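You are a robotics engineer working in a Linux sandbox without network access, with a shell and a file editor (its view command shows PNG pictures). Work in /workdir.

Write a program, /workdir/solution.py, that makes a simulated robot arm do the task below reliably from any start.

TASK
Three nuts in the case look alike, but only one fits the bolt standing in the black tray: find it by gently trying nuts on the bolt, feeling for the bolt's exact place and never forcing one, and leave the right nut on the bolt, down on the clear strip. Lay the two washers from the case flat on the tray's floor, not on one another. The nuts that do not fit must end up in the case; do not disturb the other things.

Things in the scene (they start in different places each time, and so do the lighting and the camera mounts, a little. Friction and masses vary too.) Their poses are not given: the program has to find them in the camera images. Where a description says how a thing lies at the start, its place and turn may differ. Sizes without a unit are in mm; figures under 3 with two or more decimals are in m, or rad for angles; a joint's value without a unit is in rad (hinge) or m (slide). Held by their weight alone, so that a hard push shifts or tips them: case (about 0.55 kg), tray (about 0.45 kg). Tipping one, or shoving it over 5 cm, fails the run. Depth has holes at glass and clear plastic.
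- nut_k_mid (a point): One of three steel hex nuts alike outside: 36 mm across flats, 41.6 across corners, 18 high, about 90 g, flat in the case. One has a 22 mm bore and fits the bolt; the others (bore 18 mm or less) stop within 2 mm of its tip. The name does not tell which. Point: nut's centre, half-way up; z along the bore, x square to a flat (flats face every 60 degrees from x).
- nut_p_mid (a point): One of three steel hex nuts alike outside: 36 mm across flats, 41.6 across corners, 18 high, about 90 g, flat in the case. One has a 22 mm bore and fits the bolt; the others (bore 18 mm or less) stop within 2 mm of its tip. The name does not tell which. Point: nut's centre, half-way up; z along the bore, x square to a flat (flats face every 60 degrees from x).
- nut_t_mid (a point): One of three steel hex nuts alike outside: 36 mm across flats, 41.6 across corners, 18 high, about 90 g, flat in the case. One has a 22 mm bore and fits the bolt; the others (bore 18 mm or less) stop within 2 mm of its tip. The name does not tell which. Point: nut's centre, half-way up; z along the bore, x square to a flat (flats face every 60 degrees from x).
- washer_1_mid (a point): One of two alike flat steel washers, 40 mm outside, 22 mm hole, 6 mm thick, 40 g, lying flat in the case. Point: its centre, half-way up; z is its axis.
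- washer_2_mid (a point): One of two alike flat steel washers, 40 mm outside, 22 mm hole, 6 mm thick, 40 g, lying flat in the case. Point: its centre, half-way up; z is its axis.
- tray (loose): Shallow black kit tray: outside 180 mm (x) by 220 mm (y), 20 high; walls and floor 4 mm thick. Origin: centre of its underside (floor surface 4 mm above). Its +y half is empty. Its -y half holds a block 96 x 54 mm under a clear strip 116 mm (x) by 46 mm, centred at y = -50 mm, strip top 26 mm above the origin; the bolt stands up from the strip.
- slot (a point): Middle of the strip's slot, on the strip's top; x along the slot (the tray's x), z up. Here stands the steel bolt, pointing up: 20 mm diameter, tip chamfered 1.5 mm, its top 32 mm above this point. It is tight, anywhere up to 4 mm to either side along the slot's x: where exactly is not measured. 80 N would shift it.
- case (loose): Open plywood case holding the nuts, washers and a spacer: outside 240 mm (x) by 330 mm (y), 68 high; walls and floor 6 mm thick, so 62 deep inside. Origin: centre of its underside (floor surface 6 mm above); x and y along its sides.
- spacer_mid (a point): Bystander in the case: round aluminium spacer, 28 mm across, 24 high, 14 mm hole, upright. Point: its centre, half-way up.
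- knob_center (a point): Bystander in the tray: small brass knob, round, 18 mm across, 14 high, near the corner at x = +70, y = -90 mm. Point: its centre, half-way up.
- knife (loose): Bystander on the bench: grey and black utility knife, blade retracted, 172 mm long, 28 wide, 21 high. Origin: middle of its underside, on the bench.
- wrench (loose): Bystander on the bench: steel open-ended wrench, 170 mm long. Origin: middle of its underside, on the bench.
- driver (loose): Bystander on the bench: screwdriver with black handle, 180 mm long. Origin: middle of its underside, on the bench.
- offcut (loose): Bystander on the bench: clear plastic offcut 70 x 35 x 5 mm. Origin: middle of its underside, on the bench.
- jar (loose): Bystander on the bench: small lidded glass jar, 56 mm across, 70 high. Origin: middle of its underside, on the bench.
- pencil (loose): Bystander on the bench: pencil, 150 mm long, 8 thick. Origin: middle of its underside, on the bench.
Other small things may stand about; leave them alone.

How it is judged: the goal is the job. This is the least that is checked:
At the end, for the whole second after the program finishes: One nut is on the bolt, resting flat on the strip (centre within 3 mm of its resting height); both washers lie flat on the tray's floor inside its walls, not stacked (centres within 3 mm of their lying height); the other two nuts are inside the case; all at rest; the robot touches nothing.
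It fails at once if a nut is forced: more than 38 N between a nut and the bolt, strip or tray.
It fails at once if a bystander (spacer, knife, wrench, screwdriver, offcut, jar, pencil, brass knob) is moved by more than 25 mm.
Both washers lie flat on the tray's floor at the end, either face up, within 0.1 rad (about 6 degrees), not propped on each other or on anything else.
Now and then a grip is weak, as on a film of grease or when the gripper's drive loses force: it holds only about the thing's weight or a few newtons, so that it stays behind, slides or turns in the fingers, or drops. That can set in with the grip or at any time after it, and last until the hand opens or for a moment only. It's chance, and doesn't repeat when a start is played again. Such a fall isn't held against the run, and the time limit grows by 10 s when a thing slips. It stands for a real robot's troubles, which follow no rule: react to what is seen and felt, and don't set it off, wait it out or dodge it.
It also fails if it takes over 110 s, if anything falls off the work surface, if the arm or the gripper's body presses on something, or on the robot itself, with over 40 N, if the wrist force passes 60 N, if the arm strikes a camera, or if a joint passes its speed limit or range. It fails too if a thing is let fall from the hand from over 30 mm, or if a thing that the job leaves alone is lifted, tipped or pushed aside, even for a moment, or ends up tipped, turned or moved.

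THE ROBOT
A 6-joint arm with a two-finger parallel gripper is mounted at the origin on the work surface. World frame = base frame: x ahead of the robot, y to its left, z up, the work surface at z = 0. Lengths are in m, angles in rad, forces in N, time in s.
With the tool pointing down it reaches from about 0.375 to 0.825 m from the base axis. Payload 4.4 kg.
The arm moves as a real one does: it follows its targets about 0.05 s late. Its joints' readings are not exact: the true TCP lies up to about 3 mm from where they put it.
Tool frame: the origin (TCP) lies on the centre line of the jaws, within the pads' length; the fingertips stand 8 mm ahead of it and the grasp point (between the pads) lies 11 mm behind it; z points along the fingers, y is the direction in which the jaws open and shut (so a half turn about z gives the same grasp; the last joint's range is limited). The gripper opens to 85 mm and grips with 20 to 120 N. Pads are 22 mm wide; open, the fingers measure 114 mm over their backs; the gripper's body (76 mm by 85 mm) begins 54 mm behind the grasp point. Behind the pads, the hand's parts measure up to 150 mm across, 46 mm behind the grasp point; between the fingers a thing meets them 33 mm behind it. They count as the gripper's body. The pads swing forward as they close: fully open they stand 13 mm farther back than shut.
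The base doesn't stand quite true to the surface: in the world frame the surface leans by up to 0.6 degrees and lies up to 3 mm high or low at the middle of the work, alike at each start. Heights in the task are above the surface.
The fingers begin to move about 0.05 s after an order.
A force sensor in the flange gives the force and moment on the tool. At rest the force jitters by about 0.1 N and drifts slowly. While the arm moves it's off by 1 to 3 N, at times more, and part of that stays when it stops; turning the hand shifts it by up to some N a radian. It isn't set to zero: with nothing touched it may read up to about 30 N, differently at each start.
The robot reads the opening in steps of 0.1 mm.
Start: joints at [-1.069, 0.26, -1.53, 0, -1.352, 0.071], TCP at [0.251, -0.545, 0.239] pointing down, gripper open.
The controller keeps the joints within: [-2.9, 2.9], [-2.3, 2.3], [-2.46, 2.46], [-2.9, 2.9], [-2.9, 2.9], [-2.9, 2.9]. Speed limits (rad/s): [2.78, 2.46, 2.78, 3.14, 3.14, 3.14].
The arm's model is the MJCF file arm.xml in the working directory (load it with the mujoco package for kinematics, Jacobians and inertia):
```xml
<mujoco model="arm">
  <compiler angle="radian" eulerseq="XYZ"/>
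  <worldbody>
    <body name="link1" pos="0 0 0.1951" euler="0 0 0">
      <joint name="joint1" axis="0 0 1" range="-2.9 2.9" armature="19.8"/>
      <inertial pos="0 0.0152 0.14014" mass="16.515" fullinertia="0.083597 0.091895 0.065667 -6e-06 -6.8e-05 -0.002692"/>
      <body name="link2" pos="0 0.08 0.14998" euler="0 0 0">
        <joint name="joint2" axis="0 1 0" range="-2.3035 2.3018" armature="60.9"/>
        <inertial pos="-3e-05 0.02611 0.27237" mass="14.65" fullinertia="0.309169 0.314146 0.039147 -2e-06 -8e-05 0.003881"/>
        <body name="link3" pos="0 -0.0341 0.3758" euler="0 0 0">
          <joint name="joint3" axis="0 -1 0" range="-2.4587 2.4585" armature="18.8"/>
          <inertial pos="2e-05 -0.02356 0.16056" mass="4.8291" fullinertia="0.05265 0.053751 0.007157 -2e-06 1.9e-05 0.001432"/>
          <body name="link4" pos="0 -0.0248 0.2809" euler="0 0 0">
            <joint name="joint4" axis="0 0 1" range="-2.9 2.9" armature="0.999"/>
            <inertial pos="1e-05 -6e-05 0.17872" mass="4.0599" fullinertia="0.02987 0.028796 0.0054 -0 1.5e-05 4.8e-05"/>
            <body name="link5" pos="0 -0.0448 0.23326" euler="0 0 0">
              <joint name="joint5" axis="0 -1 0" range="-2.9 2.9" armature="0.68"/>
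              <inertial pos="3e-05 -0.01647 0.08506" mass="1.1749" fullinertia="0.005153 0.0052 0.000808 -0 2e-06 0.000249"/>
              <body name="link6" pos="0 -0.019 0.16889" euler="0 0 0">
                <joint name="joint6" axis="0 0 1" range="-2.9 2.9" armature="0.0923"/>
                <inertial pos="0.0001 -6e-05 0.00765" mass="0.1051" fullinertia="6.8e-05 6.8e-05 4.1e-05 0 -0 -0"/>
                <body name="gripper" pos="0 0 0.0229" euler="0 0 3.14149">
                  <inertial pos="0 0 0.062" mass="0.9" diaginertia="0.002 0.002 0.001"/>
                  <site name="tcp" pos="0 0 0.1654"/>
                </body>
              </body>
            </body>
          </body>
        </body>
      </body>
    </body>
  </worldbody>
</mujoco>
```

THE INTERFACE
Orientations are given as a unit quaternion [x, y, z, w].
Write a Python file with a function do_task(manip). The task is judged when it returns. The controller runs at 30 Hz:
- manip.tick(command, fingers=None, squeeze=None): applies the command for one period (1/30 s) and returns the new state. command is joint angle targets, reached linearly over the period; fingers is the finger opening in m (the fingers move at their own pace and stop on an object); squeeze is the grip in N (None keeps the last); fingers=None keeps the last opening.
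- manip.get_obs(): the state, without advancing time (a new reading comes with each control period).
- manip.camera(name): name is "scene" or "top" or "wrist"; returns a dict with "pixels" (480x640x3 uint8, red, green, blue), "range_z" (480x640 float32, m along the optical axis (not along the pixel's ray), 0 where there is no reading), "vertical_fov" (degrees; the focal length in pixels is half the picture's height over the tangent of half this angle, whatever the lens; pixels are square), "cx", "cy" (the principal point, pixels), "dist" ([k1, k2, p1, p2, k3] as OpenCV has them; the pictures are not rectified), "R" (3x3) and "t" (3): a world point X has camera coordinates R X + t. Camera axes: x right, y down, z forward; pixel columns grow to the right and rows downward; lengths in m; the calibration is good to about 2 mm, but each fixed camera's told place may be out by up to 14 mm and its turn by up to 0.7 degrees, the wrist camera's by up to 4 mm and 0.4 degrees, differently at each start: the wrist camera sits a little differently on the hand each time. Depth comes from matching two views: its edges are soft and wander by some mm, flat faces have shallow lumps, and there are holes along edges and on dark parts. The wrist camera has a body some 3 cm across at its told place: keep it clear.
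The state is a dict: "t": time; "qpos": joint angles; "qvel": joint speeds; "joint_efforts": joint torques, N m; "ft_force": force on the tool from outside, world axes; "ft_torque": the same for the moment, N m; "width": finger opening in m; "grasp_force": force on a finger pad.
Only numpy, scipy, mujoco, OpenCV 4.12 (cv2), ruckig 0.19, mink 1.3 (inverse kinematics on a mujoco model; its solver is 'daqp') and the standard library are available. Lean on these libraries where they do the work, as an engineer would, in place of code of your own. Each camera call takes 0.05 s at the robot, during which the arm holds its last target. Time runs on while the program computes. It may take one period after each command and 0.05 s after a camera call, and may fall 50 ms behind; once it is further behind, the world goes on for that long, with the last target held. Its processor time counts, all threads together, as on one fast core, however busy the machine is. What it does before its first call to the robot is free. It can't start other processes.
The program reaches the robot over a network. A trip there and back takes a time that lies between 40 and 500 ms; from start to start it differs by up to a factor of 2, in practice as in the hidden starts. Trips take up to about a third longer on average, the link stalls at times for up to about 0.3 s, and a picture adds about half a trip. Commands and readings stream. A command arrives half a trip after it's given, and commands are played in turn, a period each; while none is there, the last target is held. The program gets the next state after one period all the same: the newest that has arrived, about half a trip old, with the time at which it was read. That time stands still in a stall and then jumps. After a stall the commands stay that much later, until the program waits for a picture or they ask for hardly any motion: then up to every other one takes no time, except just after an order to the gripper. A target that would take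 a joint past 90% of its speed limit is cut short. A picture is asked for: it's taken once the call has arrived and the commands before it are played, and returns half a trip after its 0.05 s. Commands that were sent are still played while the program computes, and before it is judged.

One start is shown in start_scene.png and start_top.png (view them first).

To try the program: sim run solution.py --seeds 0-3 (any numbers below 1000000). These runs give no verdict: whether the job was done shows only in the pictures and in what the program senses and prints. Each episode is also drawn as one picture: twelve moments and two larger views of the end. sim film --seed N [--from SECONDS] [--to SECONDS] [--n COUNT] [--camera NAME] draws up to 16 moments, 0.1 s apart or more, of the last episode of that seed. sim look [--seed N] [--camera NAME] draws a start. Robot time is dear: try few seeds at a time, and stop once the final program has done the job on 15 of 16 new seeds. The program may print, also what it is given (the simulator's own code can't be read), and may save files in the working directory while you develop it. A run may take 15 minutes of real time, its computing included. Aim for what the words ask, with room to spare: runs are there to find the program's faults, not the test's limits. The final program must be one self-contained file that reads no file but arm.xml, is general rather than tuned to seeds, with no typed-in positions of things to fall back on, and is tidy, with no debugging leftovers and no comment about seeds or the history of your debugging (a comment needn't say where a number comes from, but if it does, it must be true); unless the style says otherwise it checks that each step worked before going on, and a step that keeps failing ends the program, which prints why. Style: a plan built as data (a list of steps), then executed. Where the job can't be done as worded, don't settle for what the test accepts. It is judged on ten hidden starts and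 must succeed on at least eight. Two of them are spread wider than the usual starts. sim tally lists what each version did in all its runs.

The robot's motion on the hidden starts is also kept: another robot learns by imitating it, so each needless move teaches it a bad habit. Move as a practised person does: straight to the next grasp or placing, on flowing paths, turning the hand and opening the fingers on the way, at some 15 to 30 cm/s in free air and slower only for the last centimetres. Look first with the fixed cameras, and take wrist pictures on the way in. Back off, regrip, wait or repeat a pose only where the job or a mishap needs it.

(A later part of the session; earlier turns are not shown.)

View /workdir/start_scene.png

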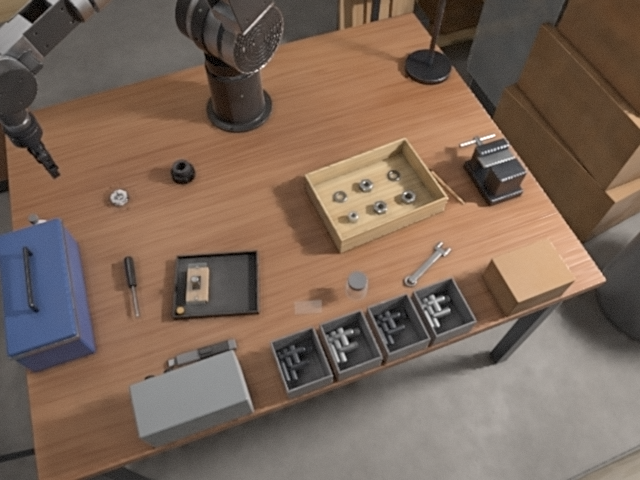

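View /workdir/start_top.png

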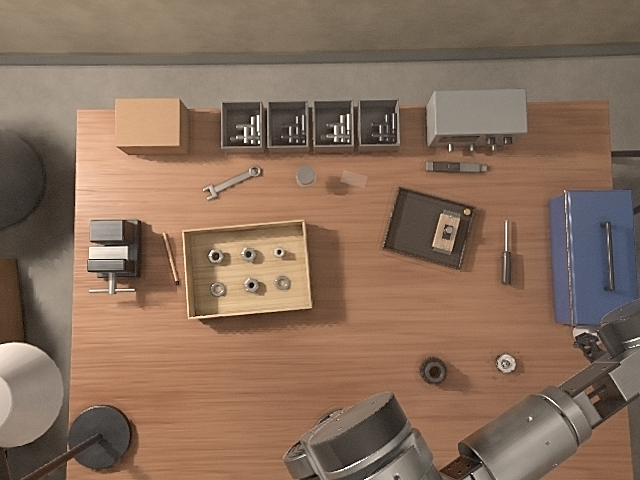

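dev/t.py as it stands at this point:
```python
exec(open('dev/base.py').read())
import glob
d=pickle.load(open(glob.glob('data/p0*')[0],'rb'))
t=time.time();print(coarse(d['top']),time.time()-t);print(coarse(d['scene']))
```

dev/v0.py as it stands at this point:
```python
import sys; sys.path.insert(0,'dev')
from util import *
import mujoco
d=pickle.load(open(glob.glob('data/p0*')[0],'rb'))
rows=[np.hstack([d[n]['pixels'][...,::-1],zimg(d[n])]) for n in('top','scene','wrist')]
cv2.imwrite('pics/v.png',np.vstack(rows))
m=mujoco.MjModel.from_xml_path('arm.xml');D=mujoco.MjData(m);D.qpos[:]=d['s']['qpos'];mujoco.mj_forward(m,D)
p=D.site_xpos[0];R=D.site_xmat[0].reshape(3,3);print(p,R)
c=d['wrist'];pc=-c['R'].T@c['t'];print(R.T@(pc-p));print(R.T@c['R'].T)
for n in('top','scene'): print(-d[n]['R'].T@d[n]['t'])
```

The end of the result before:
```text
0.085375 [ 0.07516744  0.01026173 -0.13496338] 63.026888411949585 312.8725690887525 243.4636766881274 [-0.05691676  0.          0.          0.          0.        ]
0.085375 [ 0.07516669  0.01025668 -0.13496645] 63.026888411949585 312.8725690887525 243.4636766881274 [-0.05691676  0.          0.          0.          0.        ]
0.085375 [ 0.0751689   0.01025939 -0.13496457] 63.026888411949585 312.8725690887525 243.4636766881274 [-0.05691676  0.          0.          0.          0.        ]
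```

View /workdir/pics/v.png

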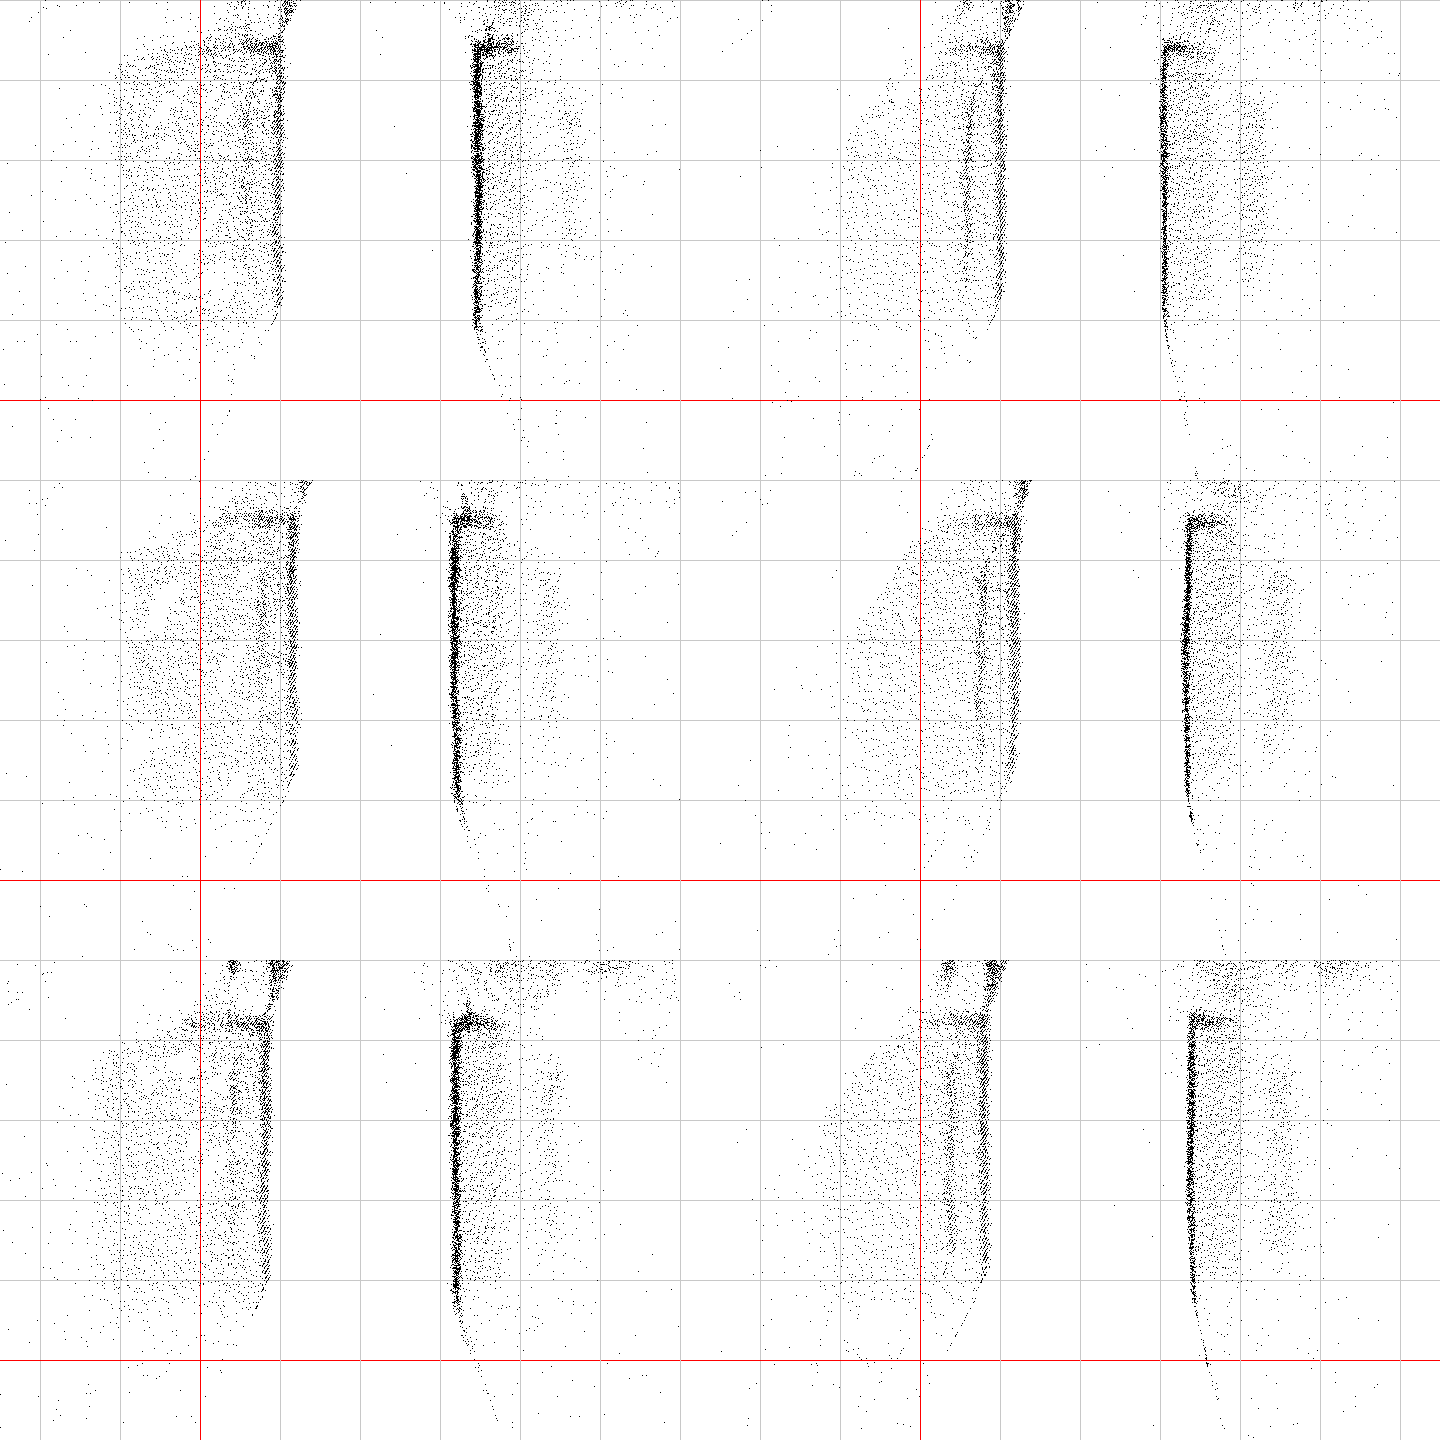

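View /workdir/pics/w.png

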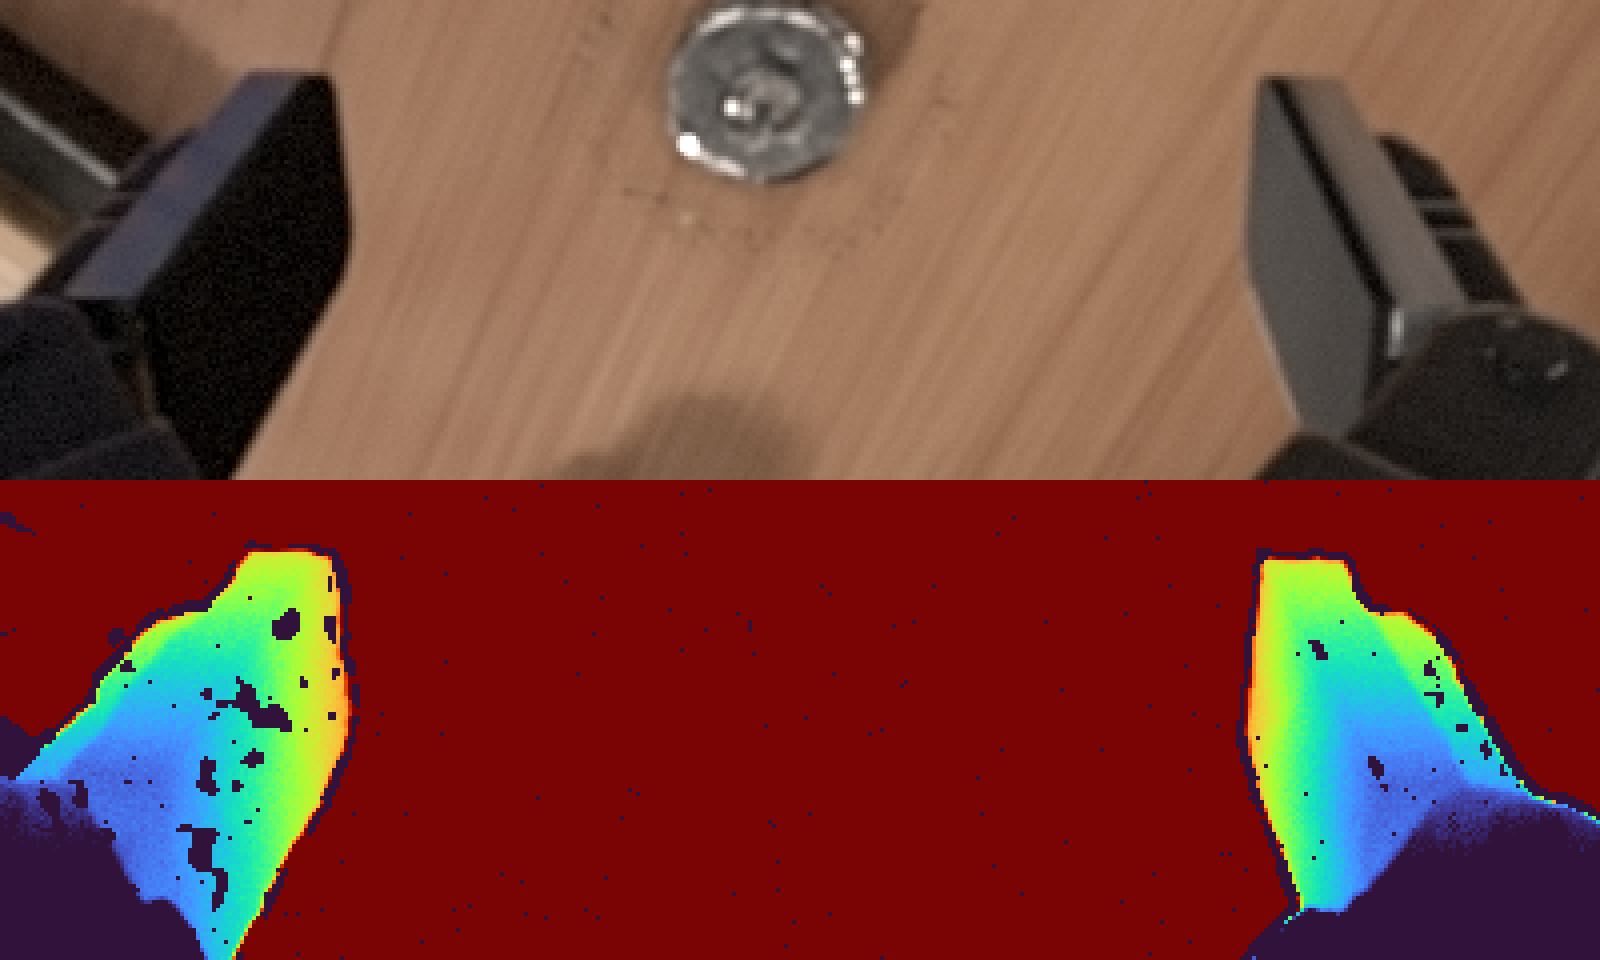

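```bash
cd /workdir; cat > dev/per.py <<'E'
from scipy.optimize import least_squares
from scipy import ndimage
_r={}
class V2:
    def __init__(s,c,shift=np.zeros(3)):
        s.rgb=c['pixels'];s.R=np.array(c['R']);s.dist=np.array(c['dist'])
        f=240/np.tan(np.radians(c['vertical_fov'])/2)
        s.K=np.array([[f,0,c['cx']],[0,f,c['cy']],[0,0,1]]); s.eye=-s.R.T@c['t']+shift
        if f not in _r:
            uv=np.mgrid[:480,:640][::-1].reshape(2,-1).T.astype(np.float32)
            _r[f]=np.c_[cv2.undistortPoints(uv[:,None],s.K,s.dist)[:,0],np.ones(len(uv))].astype(np.float32)
        z=c['range_z'].ravel(); s.P=((_r[f]*z[:,None])@s.R.astype(np.float32)+s.eye.astype(np.float32))[z>0]
    def proj(s,X):
        return cv2.projectPoints(np.asarray(X,float).reshape(-1,3)-s.eye,cv2.Rodrigues(s.R)[0],np.zeros(3),s.K,s.dist)[0][:,0]
    def ortho(s,c,half=.035,res=.0002):
        g=np.arange(-half,half,res);X,Y=np.meshgrid(g,g)
        uv=s.proj(np.stack([c[0]-Y,c[1]-X,0*X+c[2]],-1)).reshape(len(g),len(g),2).astype(np.float32)
        return cv2.remap(s.rgb,uv,None,cv2.INTER_CUBIC)
def mode(a,w=.0005):
    a=np.sort(a); n=np.searchsorted(a,a+2*w)-np.arange(len(a)); i=n.argmax(); m=a[i:i+n[i]].mean()
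    for _ in range(3): m=a[abs(a-m)<w].mean()
    return m
def calib(c,s):
    p,R=fk(s['qpos']); P=(V2(c).P-p)@R; P=P[(P[:,2]<0)&(P[:,2]>-.05)&(abs(P[:,0])<.02)&(abs(abs(P[:,1])-.045)<.012)]
    Q=P[(P[:,2]>-.036)&(P[:,2]<-.014)]
    yl,yr=[mode(Q[(Q[:,1]*g>0)&(abs(Q[:,0])<.006),1]) for g in(-1,1)]
    y=(yl+yr)/2; d=abs(Q[:,1]-y)-(yr-yl)/2
    x=mode(Q[(d>.0015)&(d<.006),0])
    d=abs(P[:,1]-y)-(yr-yl)/2
    z=mode(P[(d>.001)&(d<.005)&(P[:,0]<x-.0015)&(P[:,0]>x-.008)&(P[:,2]<-.035),2])
    return np.array([.011-x,-y,-.0425-z]),yr-yl
def fit(v,c,kind):
    P=v.P[(abs(v.P[:,0]-c[0])<.07)&(abs(v.P[:,1]-c[1])<.07)].astype(float); c=np.array(c,float)
    r=np.hypot(*(P[:,:2]-c[:2]).T)
    lo,hi={'nut':(.012,.017),'washer':(.012,.018),'bolt':(0,.007)}[kind]
    z=P[(r>lo)&(r<hi)&(abs(P[:,2]-c[2])<.004),2]; c[2]=mode(z)
    U=v.eye[:2]+(P[:,:2]-v.eye[:2])*((c[2]-v.eye[2])/(P[:,2]-v.eye[2]))[:,None]-c[:2]
    k=(np.hypot(*U.T)<(.016 if kind=='bolt' else .027))&(P[:,2]<c[2]+.002); U=U[k]*1e3; on=(P[k,2]>c[2]-.002).astype(float)
    w=U[on>0]@[1,1j]; w=w-w.mean(); a0=np.angle(-(w**6).sum())/6
    def res(p):
        d=U-p[:2]; r=np.hypot(*d.T)
        if kind=='nut': o=r*np.cos((np.arctan2(d[:,1],d[:,0])-p[4]+np.pi/6)%(np.pi/3)-np.pi/6)
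        else: o=r
        sd=p[2]-o if kind=='bolt' else np.minimum(p[2]-o,r-p[3])
        return .5+.5*np.tanh(sd/.8)-on
    p0={'nut':[0,0,18,9.5,a0],'washer':[0,0,20,11],'bolt':[0,0,10]}[kind]
    o=least_squares(res,np.array(p0,float)+1e-3,method='lm',xtol=1e-3,ftol=1e-4)
    c[:2]+=o.x[:2]*1e-3
    return c,o.x[2:],np.sqrt(np.mean(o.fun**2))
def hmap(v,c,half,res=.0015):
    n=int(2*half/res); ij=((v.P[:,:2]-c[:2]+half)/res).astype(int); k=(ij>=0).all(1)&(ij<n).all(1)&(v.P[:,2]<.085)
    H=np.full((n,n),-.02,np.float32); np.maximum.at(H,(ij[k,0],ij[k,1]),v.P[k,2]); return H
def cands(v,c,half=.2,res=.0015):
    H=hmap(v,c,half,res); r=np.hypot(*np.mgrid[-18:19,-18:19])*res
    def mean(A,lo,hi):
        k=((r>=lo)&(r<hi)).astype(np.float32); return cv2.filter2D(A,-1,k/k.sum())
    m=mean(H,.013,.017); sd=np.sqrt(np.maximum(mean(H*H,.013,.017)-m*m,0)); hole=m-mean(H,0,.005)
    sc=np.minimum(hole,.006)-2*sd
    sc[m<-.005]=-1
    I=np.argwhere((sc>.002)&(sc==cv2.dilate(sc,np.ones((15,15)))))
    return [(np.r_[c[:2]-half+(i+.5)*res,m[tuple(i)]],m[tuple(i)]-mean(H,.023,.027)[tuple(i)]) for i in I]
def overlay(v,c,p,kind):
    im=v.ortho(c)[...,::-1].copy(); o=175
    if kind=='nut':
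        a=p[2]+np.pi/6+np.arange(6)*np.pi/3; pts=np.c_[o-np.sin(a)*104,o-np.cos(a)*104]
        for q in pts: cv2.circle(im,tuple(int(round(t)) for t in q),2,(0,0,255),-1)
    for rr in {'nut':[p[1] if len(p)>1 else 0],'washer':[20,11],'bolt':[8.5,10]}[kind]:
        for a in np.arange(16)*np.pi/8: cv2.circle(im,(int(round(o+rr*5*np.cos(a))),int(round(o+rr*5*np.sin(a)))),1,(0,0,255),-1)
    return im
E
cat > dev/t.py <<'E'
exec(open('dev/base.py').read());exec(open('dev/per.py').read())
import glob
np.set_printoptions(precision=2,suppress=True)
ims=[]
for f in sorted(glob.glob('data/p1_*')):
    log,pics=pickle.load(open(f,'rb'))
    for n,x,s,c in pics[2:]:
        if s['width']>.085: off,w=calib(c,s); print('cal',off*1e3,w*1e3)
    for n,x,s,c in pics[3:]:
        t=time.time()
        v=V2(c,fk(s['qpos'])[1]@off); print('view',x)
        for c0,h in cands(v,x):
            kind='nut' if h>.011 else 'washer'
            cc,p,e=fit(v,c0,kind); print('  ',kind,cc*1e3,p,round(e,3),round(h*1e3,1))
            if x[2]<.15 and x[3]==0: ims.append(overlay(v,cc,p,kind))
        P=v.P[(abs(v.P[:,2]-.058)<.008)]
        if 0<len(P)<4000:
            H=hmap(v,x,.15);B=cv2.blur(((H>.05)&(H<.066)).astype(np.float32),(11,11));i=np.unravel_index(B.argmax(),B.shape)
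            try:
                cc,p,e=fit(v,np.r_[x[:2]-.15+np.array(i)*.0015,H[i]],'bolt'); print('   bolt',cc*1e3,p,e); ims.append(overlay(v,cc,p,'bolt'))
            except Exception as e: print(e)
        print(time.time()-t)
while len(ims)%5: ims.append(0*ims[0])
cv2.imwrite('pics/v.png',np.vstack([np.hstack(ims[i:i+5]) for i in range(0,len(ims),5)]))
E
python dev/t.py
```

View /workdir/pics/v.png

```text
cal [1.03 2.09 1.57] 85.23332024567956
cal [2.68 2.45 0.89] 85.37089206258649
view [ 0.46 -0.16  0.2   0.  ]
   nut [ 443.89 -192.49   28.68] [17.41 11.12  0.39] 0.155 18.9
   washer [ 456.25 -276.83   16.7 ] [19.28 11.12] 0.158 5.9
   washer [520.19 -89.8   15.94] [18.97 11.24] 0.157 5.8
   nut [ 532.73 -181.34   28.34] [17.03  9.44  0.03] 0.134 18.1
   nut [ 544.72 -265.26   28.71] [17.47  8.69  0.42] 0.15 19.0
0.13353991508483887
view [ 0.44 -0.16  0.11  0.  ]
   nut [ 444.15 -193.05   28.42] [17.59 11.    0.37] 0.138 17.0
   washer [ 456.49 -277.1    16.35] [19.47 11.25] 0.143 5.9
   washer [520.43 -90.34  15.5 ] [19.18 11.2 ] 0.139 6.0
   nut [ 532.65 -181.93   28.17] [17.34  9.07  0.04] 0.13 18.1
   nut [ 544.81 -265.96   28.38] [17.75  8.4   0.42] 0.138 18.7
0.39043545722961426
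view [ 0.5  -0.08  0.11  0.6 ]
   washer [520.96 -88.52  15.21] [19.08 10.96] 0.137 5.4
   nut [ 533.42 -180.11   28.16] [17.69  8.8   0.03] 0.156 20.0
   nut [ 545.3  -264.27   28.48] [17.94  8.01  0.43] 0.152 17.1
0.10210919380187988
view [0.54 0.35 0.18 0.  ]
   bolt [550.54 282.67  57.83] [9.96] 0.16712023153097616
0.11379218101501465
view [0.52 0.4  0.12 0.  ]
   bolt [550.93 284.07  57.46] [9.61] 0.15194285838797295
0.12305855751037598
view [0.52 0.4  0.12 0.7 ]
   bolt [550.69 285.63  57.62] [9.34] 0.14604311031633935
0.12213492393493652
cal [-0.74 -0.73  2.45] 85.14241723497244
cal [-0.19 -0.56  2.33] 85.23286777937335
view [ 0.51 -0.2   0.2   0.  ]
   washer [ 474.06 -107.09   15.8 ] [19.21 11.07] 0.159 6.3
   nut [ 482.8  -274.31   28.16] [17.28 11.1   0.13] 0.145 21.2
   nut [ 560.97 -102.21   28.03] [17.29  9.18  0.44] 0.153 19.7
   nut [ 564.78 -192.42   27.89] [16.78  9.61  0.19] 0.144 18.0
   washer [ 568.14 -273.79   15.72] [19.06 10.96] 0.139 5.9
0.11811590194702148
view [ 0.49 -0.2   0.11  0.  ]
   washer [ 474.34 -108.03   15.44] [19.35 11.26] 0.152 3.9
   nut [ 482.89 -275.07   28.14] [17.56 11.06  0.11] 0.155 19.3
   nut [ 560.82 -103.16   27.69] [17.73  8.52  0.46] 0.132 19.8
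   nut [ 564.78 -193.3    27.76] [17.17  8.97  0.18] 0.126 18.2
   washer [ 567.71 -274.18   15.66] [19.4  11.11] 0.139 6.0
0.30053019523620605
view [ 0.55 -0.12  0.11  0.6 ]
   nut [ 561.28 -101.81   27.09] [17.34  8.7   0.46] 0.144 18.2
0.07004523277282715
view [0.49 0.28 0.18 0.  ]
   bolt [478.56 248.03  57.96] [9.67] 0.15836108708999794
0.09494328498840332
view [0.49 0.32 0.12 0.  ]
   bolt [479.39 248.48  57.3 ] [9.68] 0.15459827202060653
0.1045377254486084
view [0.49 0.32 0.12 0.7 ]
   bolt [479.3  249.44  57.55] [9.6] 0.16058181614882483
0.09987950325012207
cal [ 2.92 -0.93 -0.34] 85.80453055358045
cal [ 2.53 -1.18  1.94] 85.73336722944822
cal [ 0.56 -1.96  5.25] 85.73815224756326
cal [ 2.98 -1.   -0.23] 85.82727865497142
cal [ 2.62 -0.75 -0.21] 85.7814046425892
view [ 0.45 -0.25  0.18  0.  ]
   bolt [ 424.44 -297.31   61.58] [10.06] 0.12018189941443422
0.10643911361694336
view [ 0.41 -0.3   0.12  0.  ]
   bolt [ 425.45 -297.2    61.9 ] [9.47] 0.18440050595534255
0.10391712188720703
view [ 0.41 -0.3   0.12  0.7 ]
   bolt [ 425.65 -297.02   61.88] [9.86] 0.1317269606060954
0.10916376113891602
view [0.43 0.3  0.2  0.  ]
   nut [388.72 303.83  22.08] [17.52  8.29  0.23] 0.139 20.4
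   nut [466.96 210.87  23.07] [17.42  9.29  0.05] 0.152 18.4
   washer [475.19 298.77   9.5 ] [19.46 11.22] 0.156 6.0
   washer [488.7  381.04   8.49] [19.1  10.95] 0.153 6.0
0.11005473136901855
view [0.41 0.3  0.11 0.  ]
   nut [389.44 304.01  22.37] [17.63  8.38  0.22] 0.143 19.7
   nut [467.22 211.09  23.27] [17.66  9.15  0.05] 0.141 18.9
   washer [475.58 298.78   9.85] [19.2  11.09] 0.148 6.0
   washer [489.29 380.4    8.91] [19.17 11.02] 0.151 5.9
0.2562072277069092
view [0.47 0.38 0.11 0.6 ]
   washer [489.34 381.41   9.09] [19.5  11.19] 0.14 5.9
   washer [660.91 317.86   4.77] [13.48 -9.22] 0.457 2.7
0.17429065704345703
```

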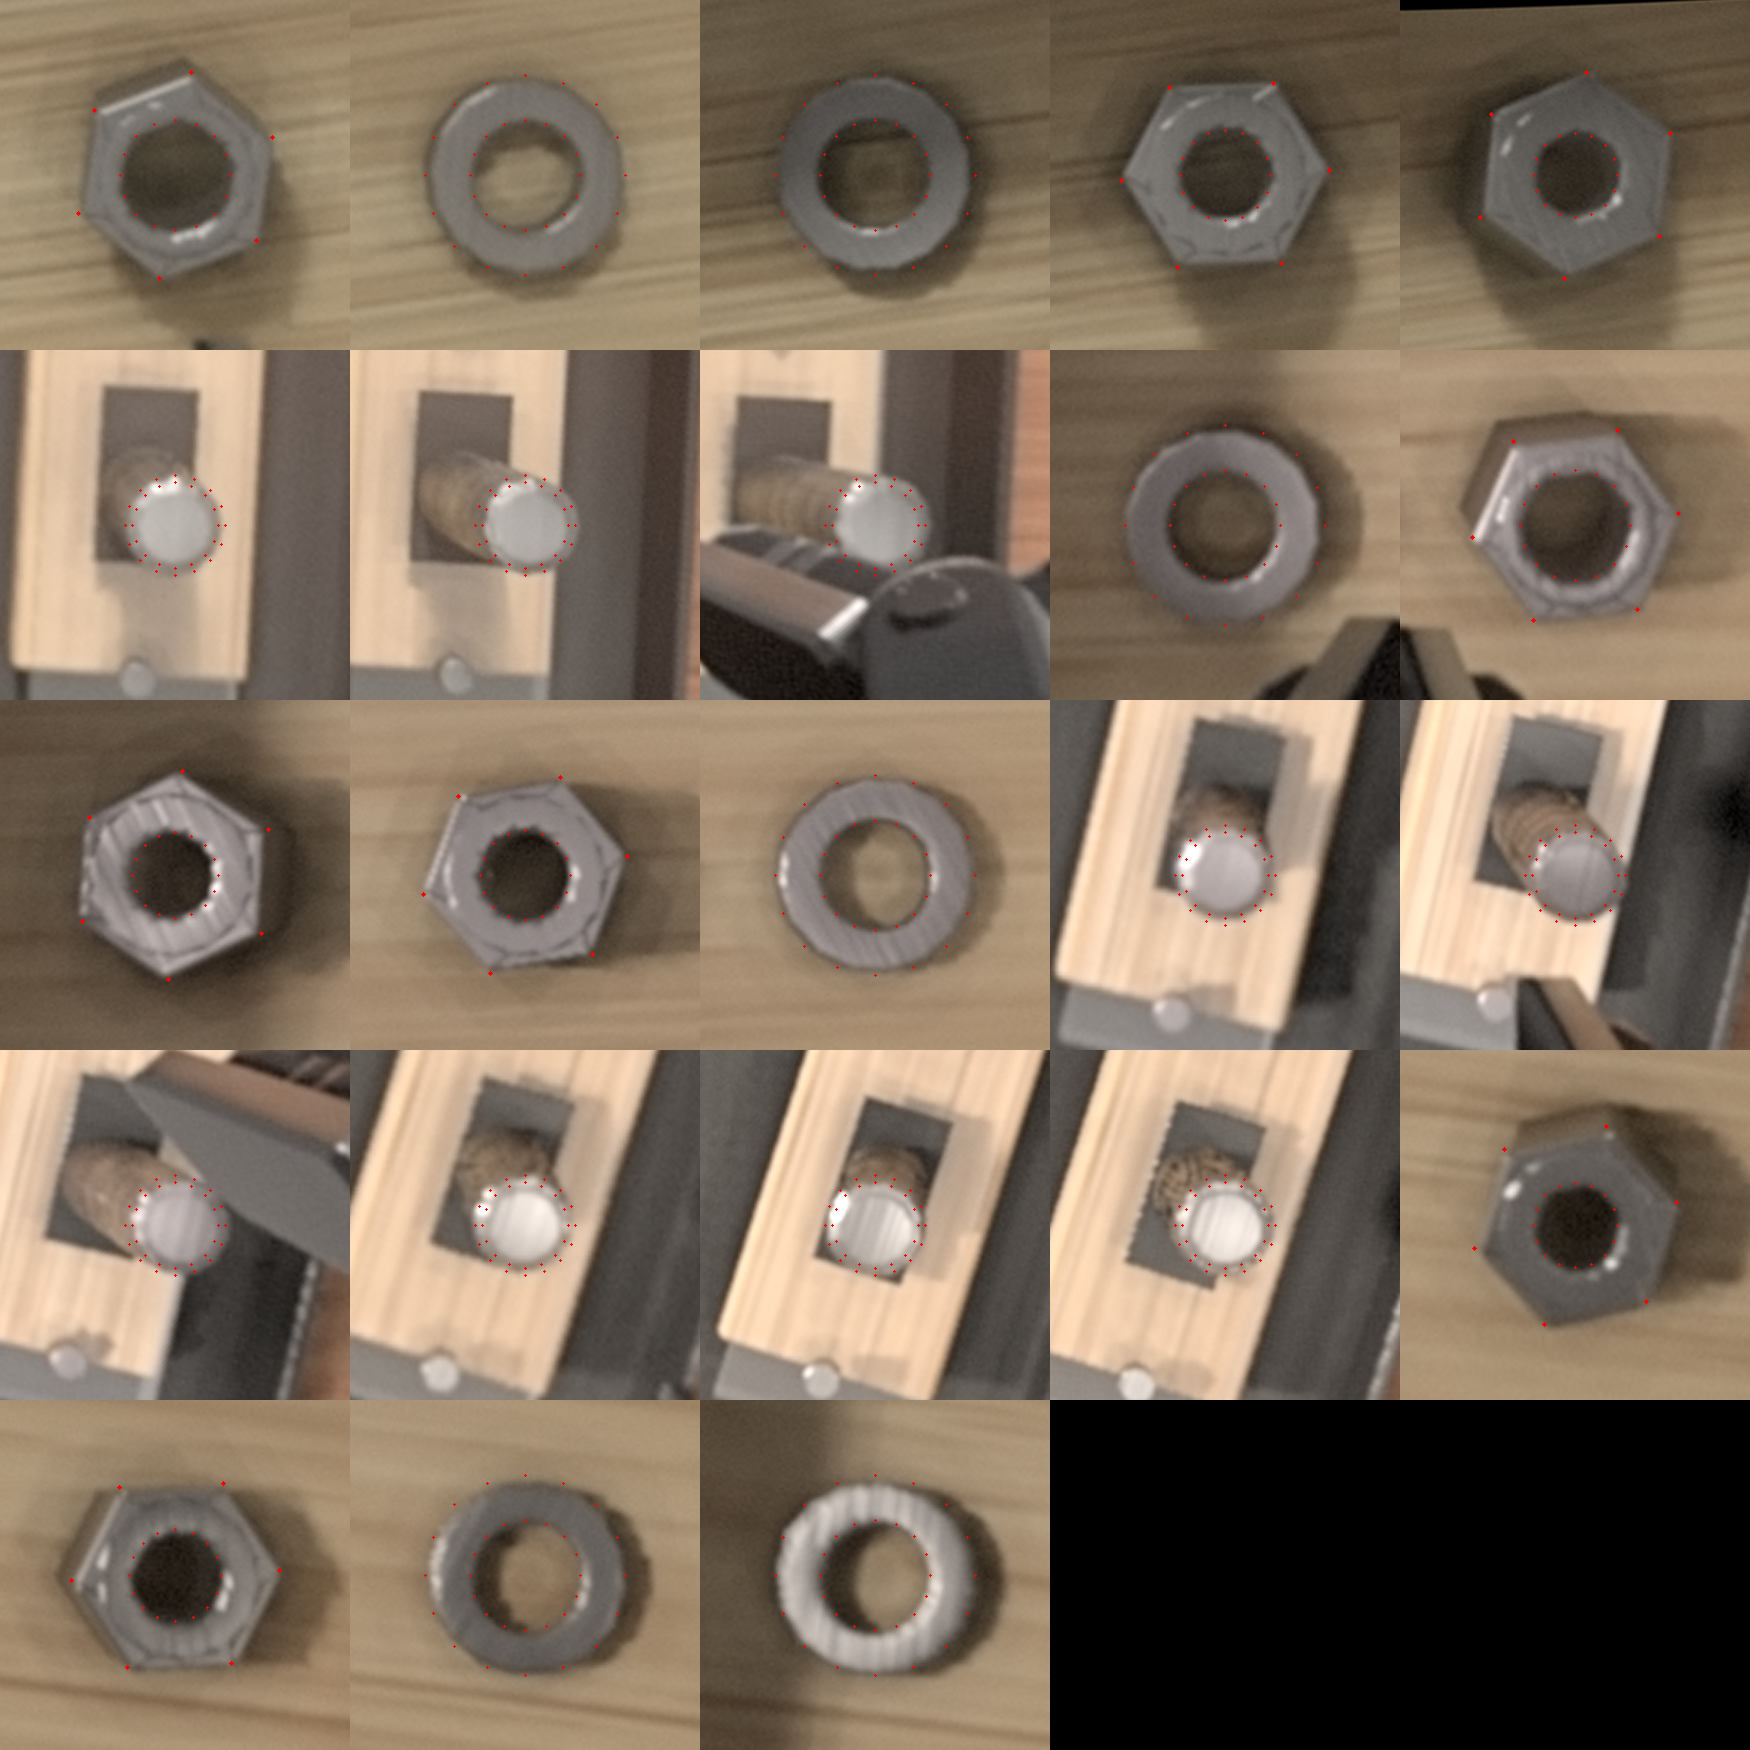

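```bash
cd /workdir; cat dev/base.py dev/per.py > dev/probe2.py; cat >> dev/probe2.py <<'E'
def do_task(m):
    np.set_printoptions(precision=2,suppress=True)
    b=Bot(m); co,case,tray=coarse(b.pic('top')); c=b.pic(); off,w=calib(c,b.s); print(off*1e3)
    def view():
        b.wait(.1); c=b.pic(); return V2(c,down(b.x[3])@off)
    def press(x,zmin,F,tag):
        b.move(x); b.wait(.5); f0=np.mean([s['ft_force'] for _,s in b.log[-6:]],0);t0=np.mean([s['ft_torque'] for _,s in b.log[-6:]],0); x=np.array(x,float); i0=len(b.log)
        while x[2]>zmin and np.linalg.norm(b.s['ft_force']-f0)<F:
            x[2]-=.003*DT; b.tick(x)
        b.wait(.5); print(tag,'log',i0,len(b.log))
        for xx,s in b.log[max(i0,len(b.log)-48)::3]: print('   ',round(s['t'],2),round(xx[2]*1e3,2),(fk(s['qpos'])[0]-[*xx[:2],0])*1e3,s['ft_force']-f0,(s['ft_torque']-t0)*1e3,s['width'],round(s['grasp_force'],1))
    b.move([case[1],case[2],.2,0]); v=view()
    parts=[('nut' if h>.011 else 'washer',c0) for c0,h in cands(v,b.x)]
    nuts=sorted([fit(v,c0,k) for k,c0 in parts if k=='nut'],key=lambda n:-n[1][1]); print(nuts)
    spot=(nuts[0][0]+nuts[1][0])/2
    ws=[fit(v,c0,k)[0] for k,c0 in parts if k=='washer']; fl=ws[0][2]-.006; print('floor',fl,ws)
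    b.move([*ws[0][:2],.09,0],fingers=.056)
    press([*ws[0][:2],fl+.009,0],fl-.002,10,'floor'); b.pic()
    b.move([*ws[0][:2],.1,0])
    a=tray[3]; bolt=np.array([tray[1]+.05*np.sin(a),tray[2]-.05*np.cos(a),.058])
    for n,offs in((nuts[1],[(0,0),(.002,0)]),(nuts[0],[(.004,0),(0,.003),(0,.002)])):
        c,p,e=n; yaw=(p[2]+np.pi/2+np.pi/6)%(np.pi/3)-np.pi/6
        b.move([*c[:2],.1,yaw],fingers=.056); g=[*c[:2],c[2]-.018+.010,yaw]; b.move(g,T=.8); b.wait(1,fingers=0.,squeeze=40)
        print([(round(s['t'],2),s['width'],round(s['grasp_force'],1)) for _,s in b.log[-30::2]])
        b.move([*c[:2],.11,yaw]); b.move([bolt[0]-.03,bolt[1],.115,0]); v=view()
        hc,hp,he=fit(v,b.x[:3]+[0,0,.008],'nut'); rel=hc-b.x[:3]; print('held',rel*1e3,hp,he)
        H=hmap(v,bolt,.03);B=cv2.blur(((H>.05)&(H<.068)).astype(np.float32),(11,11));i=np.unravel_index(B.argmax(),B.shape)
        bolt,p,e=fit(v,np.r_[bolt[:2]-.03+np.array(i)*.0015,H[i]],'bolt'); print('bolt',bolt*1e3,p,e)
        T=bolt-rel+[0,0,.018]; print('touch expected',T*1e3)
        for o in offs:
            x=[T[0]+o[0],T[1]+o[1],T[2]+.002,0]
            press(x,T[2]-.006,14,str(o)); b.pic(); b.move(x)
        b.move([*T[:2],.11,0]); b.move([*c[:2],.11,yaw]); b.move(np.add(g,[0,0,.0005,0]),T=1); b.wait(.5,fingers=.056); b.move([*c[:2],.1,yaw])
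    b.save('p2')
E
sim run dev/probe2.py --seeds 2
```

```text
seed 2: stopped at 4.51 s: the program stopped with an error, or used up its computing time (4.51 s, 0.12 s of it while the program computed)
  peaks (forces smoothed over 0.04 s; joint_speed as a share of its limit): {'wrist_N': 0.78, 'joint_speed': 0.47}
  printed:
    Traceback (most recent call last):
      File "/workdir/dev/probe2.py", line 153, in do_task
        spot=(nuts[0][0]+nuts[1][0])/2
                         ~~~~^^^
    IndexError: list index out of range
    [ 2.92 -1.02 -0.15]
    [(array([0.47, 0.21, 0.02]), array([17.71,  9.24,  0.05]), np.float64(0.14807709133073566))]
seed 2 drawn, picture: /workdir/pics/film_5_2.png
1 run
```

```bash
cd /workdir; sed -i 's/b.move(\[case\[1\],case\[2\],.2,0\])/b.move([case[1]-.04,case[2],.2,0])/' dev/probe2.py; sim run dev/probe2.py --seeds 2
```

```text
seed 2: stopped at 10.28 s: the force at the wrist passed 60 N (10.28 s, 0.24 s of it while the program computed)
  peaks (forces smoothed over 0.04 s; joint_speed as a share of its limit): {'wrist_N': 68.68, 'joint_speed': 0.5}
  printed:
    [ 2.9  -1.01 -0.05]
    [(array([0.38, 0.22, 0.02]), array([17.83, 11.5 ,  0.29]), np.float64(0.16402362771582008)), (array([0.47, 0.21, 0.02]), array([17.49,  9.38,  0.05]), np.float64(0.15059965771651063)), (array([0.39, 0.3 , 0.02]), array([17.47,  9.21,  0.25]), np.float64(0.1496763980933068))]
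    floor 0.0032408162857785576 [array([0.48, 0.3 , 0.01]), array([0.49, 0.38, 0.01])]
    floor log 148 207
        6.34 11.04 [ 1.32  1.85 14.78] [ 0.18  0.28 -0.45] [ 6.74  6.24 -7.62] 0.056 0.0
        6.43 10.74 [ 1.61  1.5  14.75] [ 0.26  0.04 -0.38] [ 11.95 -16.88   6.63] 0.056 0.0
        6.53 10.44 [ 1.68  1.25 14.39] [ 0.61 -0.06 -0.27] [-13.9   -3.41  -8.48] 0.056 0.0
        6.63 10.14 [ 1.17  0.83 13.04] [-0.52  0.08 -0.43] [ -4.35   1.85 -12.65] 0.056 0.0
        6.73 9.84 [ 0.45  0.29 11.3 ] [ 0.62  0.38 -0.66] [ 0.13 10.63  7.6 ] 0.056 0.0
        6.82 9.54 [ 0.   -0.03 10.17] [ 0.93  0.53 -0.14] [-18.68   7.87   3.84] 0.056 0.0
        6.93 9.24 [-0.16 -0.15  9.49] [ 0.3   0.24 -0.03] [-1.08  7.36  2.64] 0.056 0.0
        7.03 8.94 [-0.04 -0.06  9.44] [ 0.3   0.66 -0.22] [-8.1  -8.11  0.72] 0.056 0.0
        7.13 8.64 [0.11 0.06 9.44] [ 0.11  0.2  -0.1 ] [-3.85  1.67 11.92] 0.056 0.0
        7.24 8.34 [0.29 0.17 9.43] [-0.    0.17  0.14] [ -1.02 -14.47   3.77] 0.056 0.0
        7.34 8.04 [0.23 0.14 9.01] [-0.57  0.59  0.27] [ -0.97 -47.06   2.3 ] 0.056 0.3
        7.44 7.84 [0.22 0.08 8.69] [ 0.78  0.42 30.54] [-971.97 -179.12   13.42] 0.056 15.3
        7.53 7.84 [0.22 0.08 8.69] [ 0.99  0.45 30.94] [-976.   -194.11   37.81] 0.056 15.5
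        7.64 7.84 [0.22 0.07 8.68] [ 1.05  0.62 30.69] [-966.51 -187.77   42.52] 0.056 15.4
        7.74 7.84 [0.22 0.07 8.69] [ 0.68  0.61 30.77] [-962.54 -202.42   38.43] 0.056 15.5
        7.83 7.84 [0.22 0.08 8.69] [ 0.94  0.5  30.72] [-965.61 -181.92   32.35] 0.056 15.4
seed 2 drawn, picture: /workdir/pics/film_6_2.png
1 run
```

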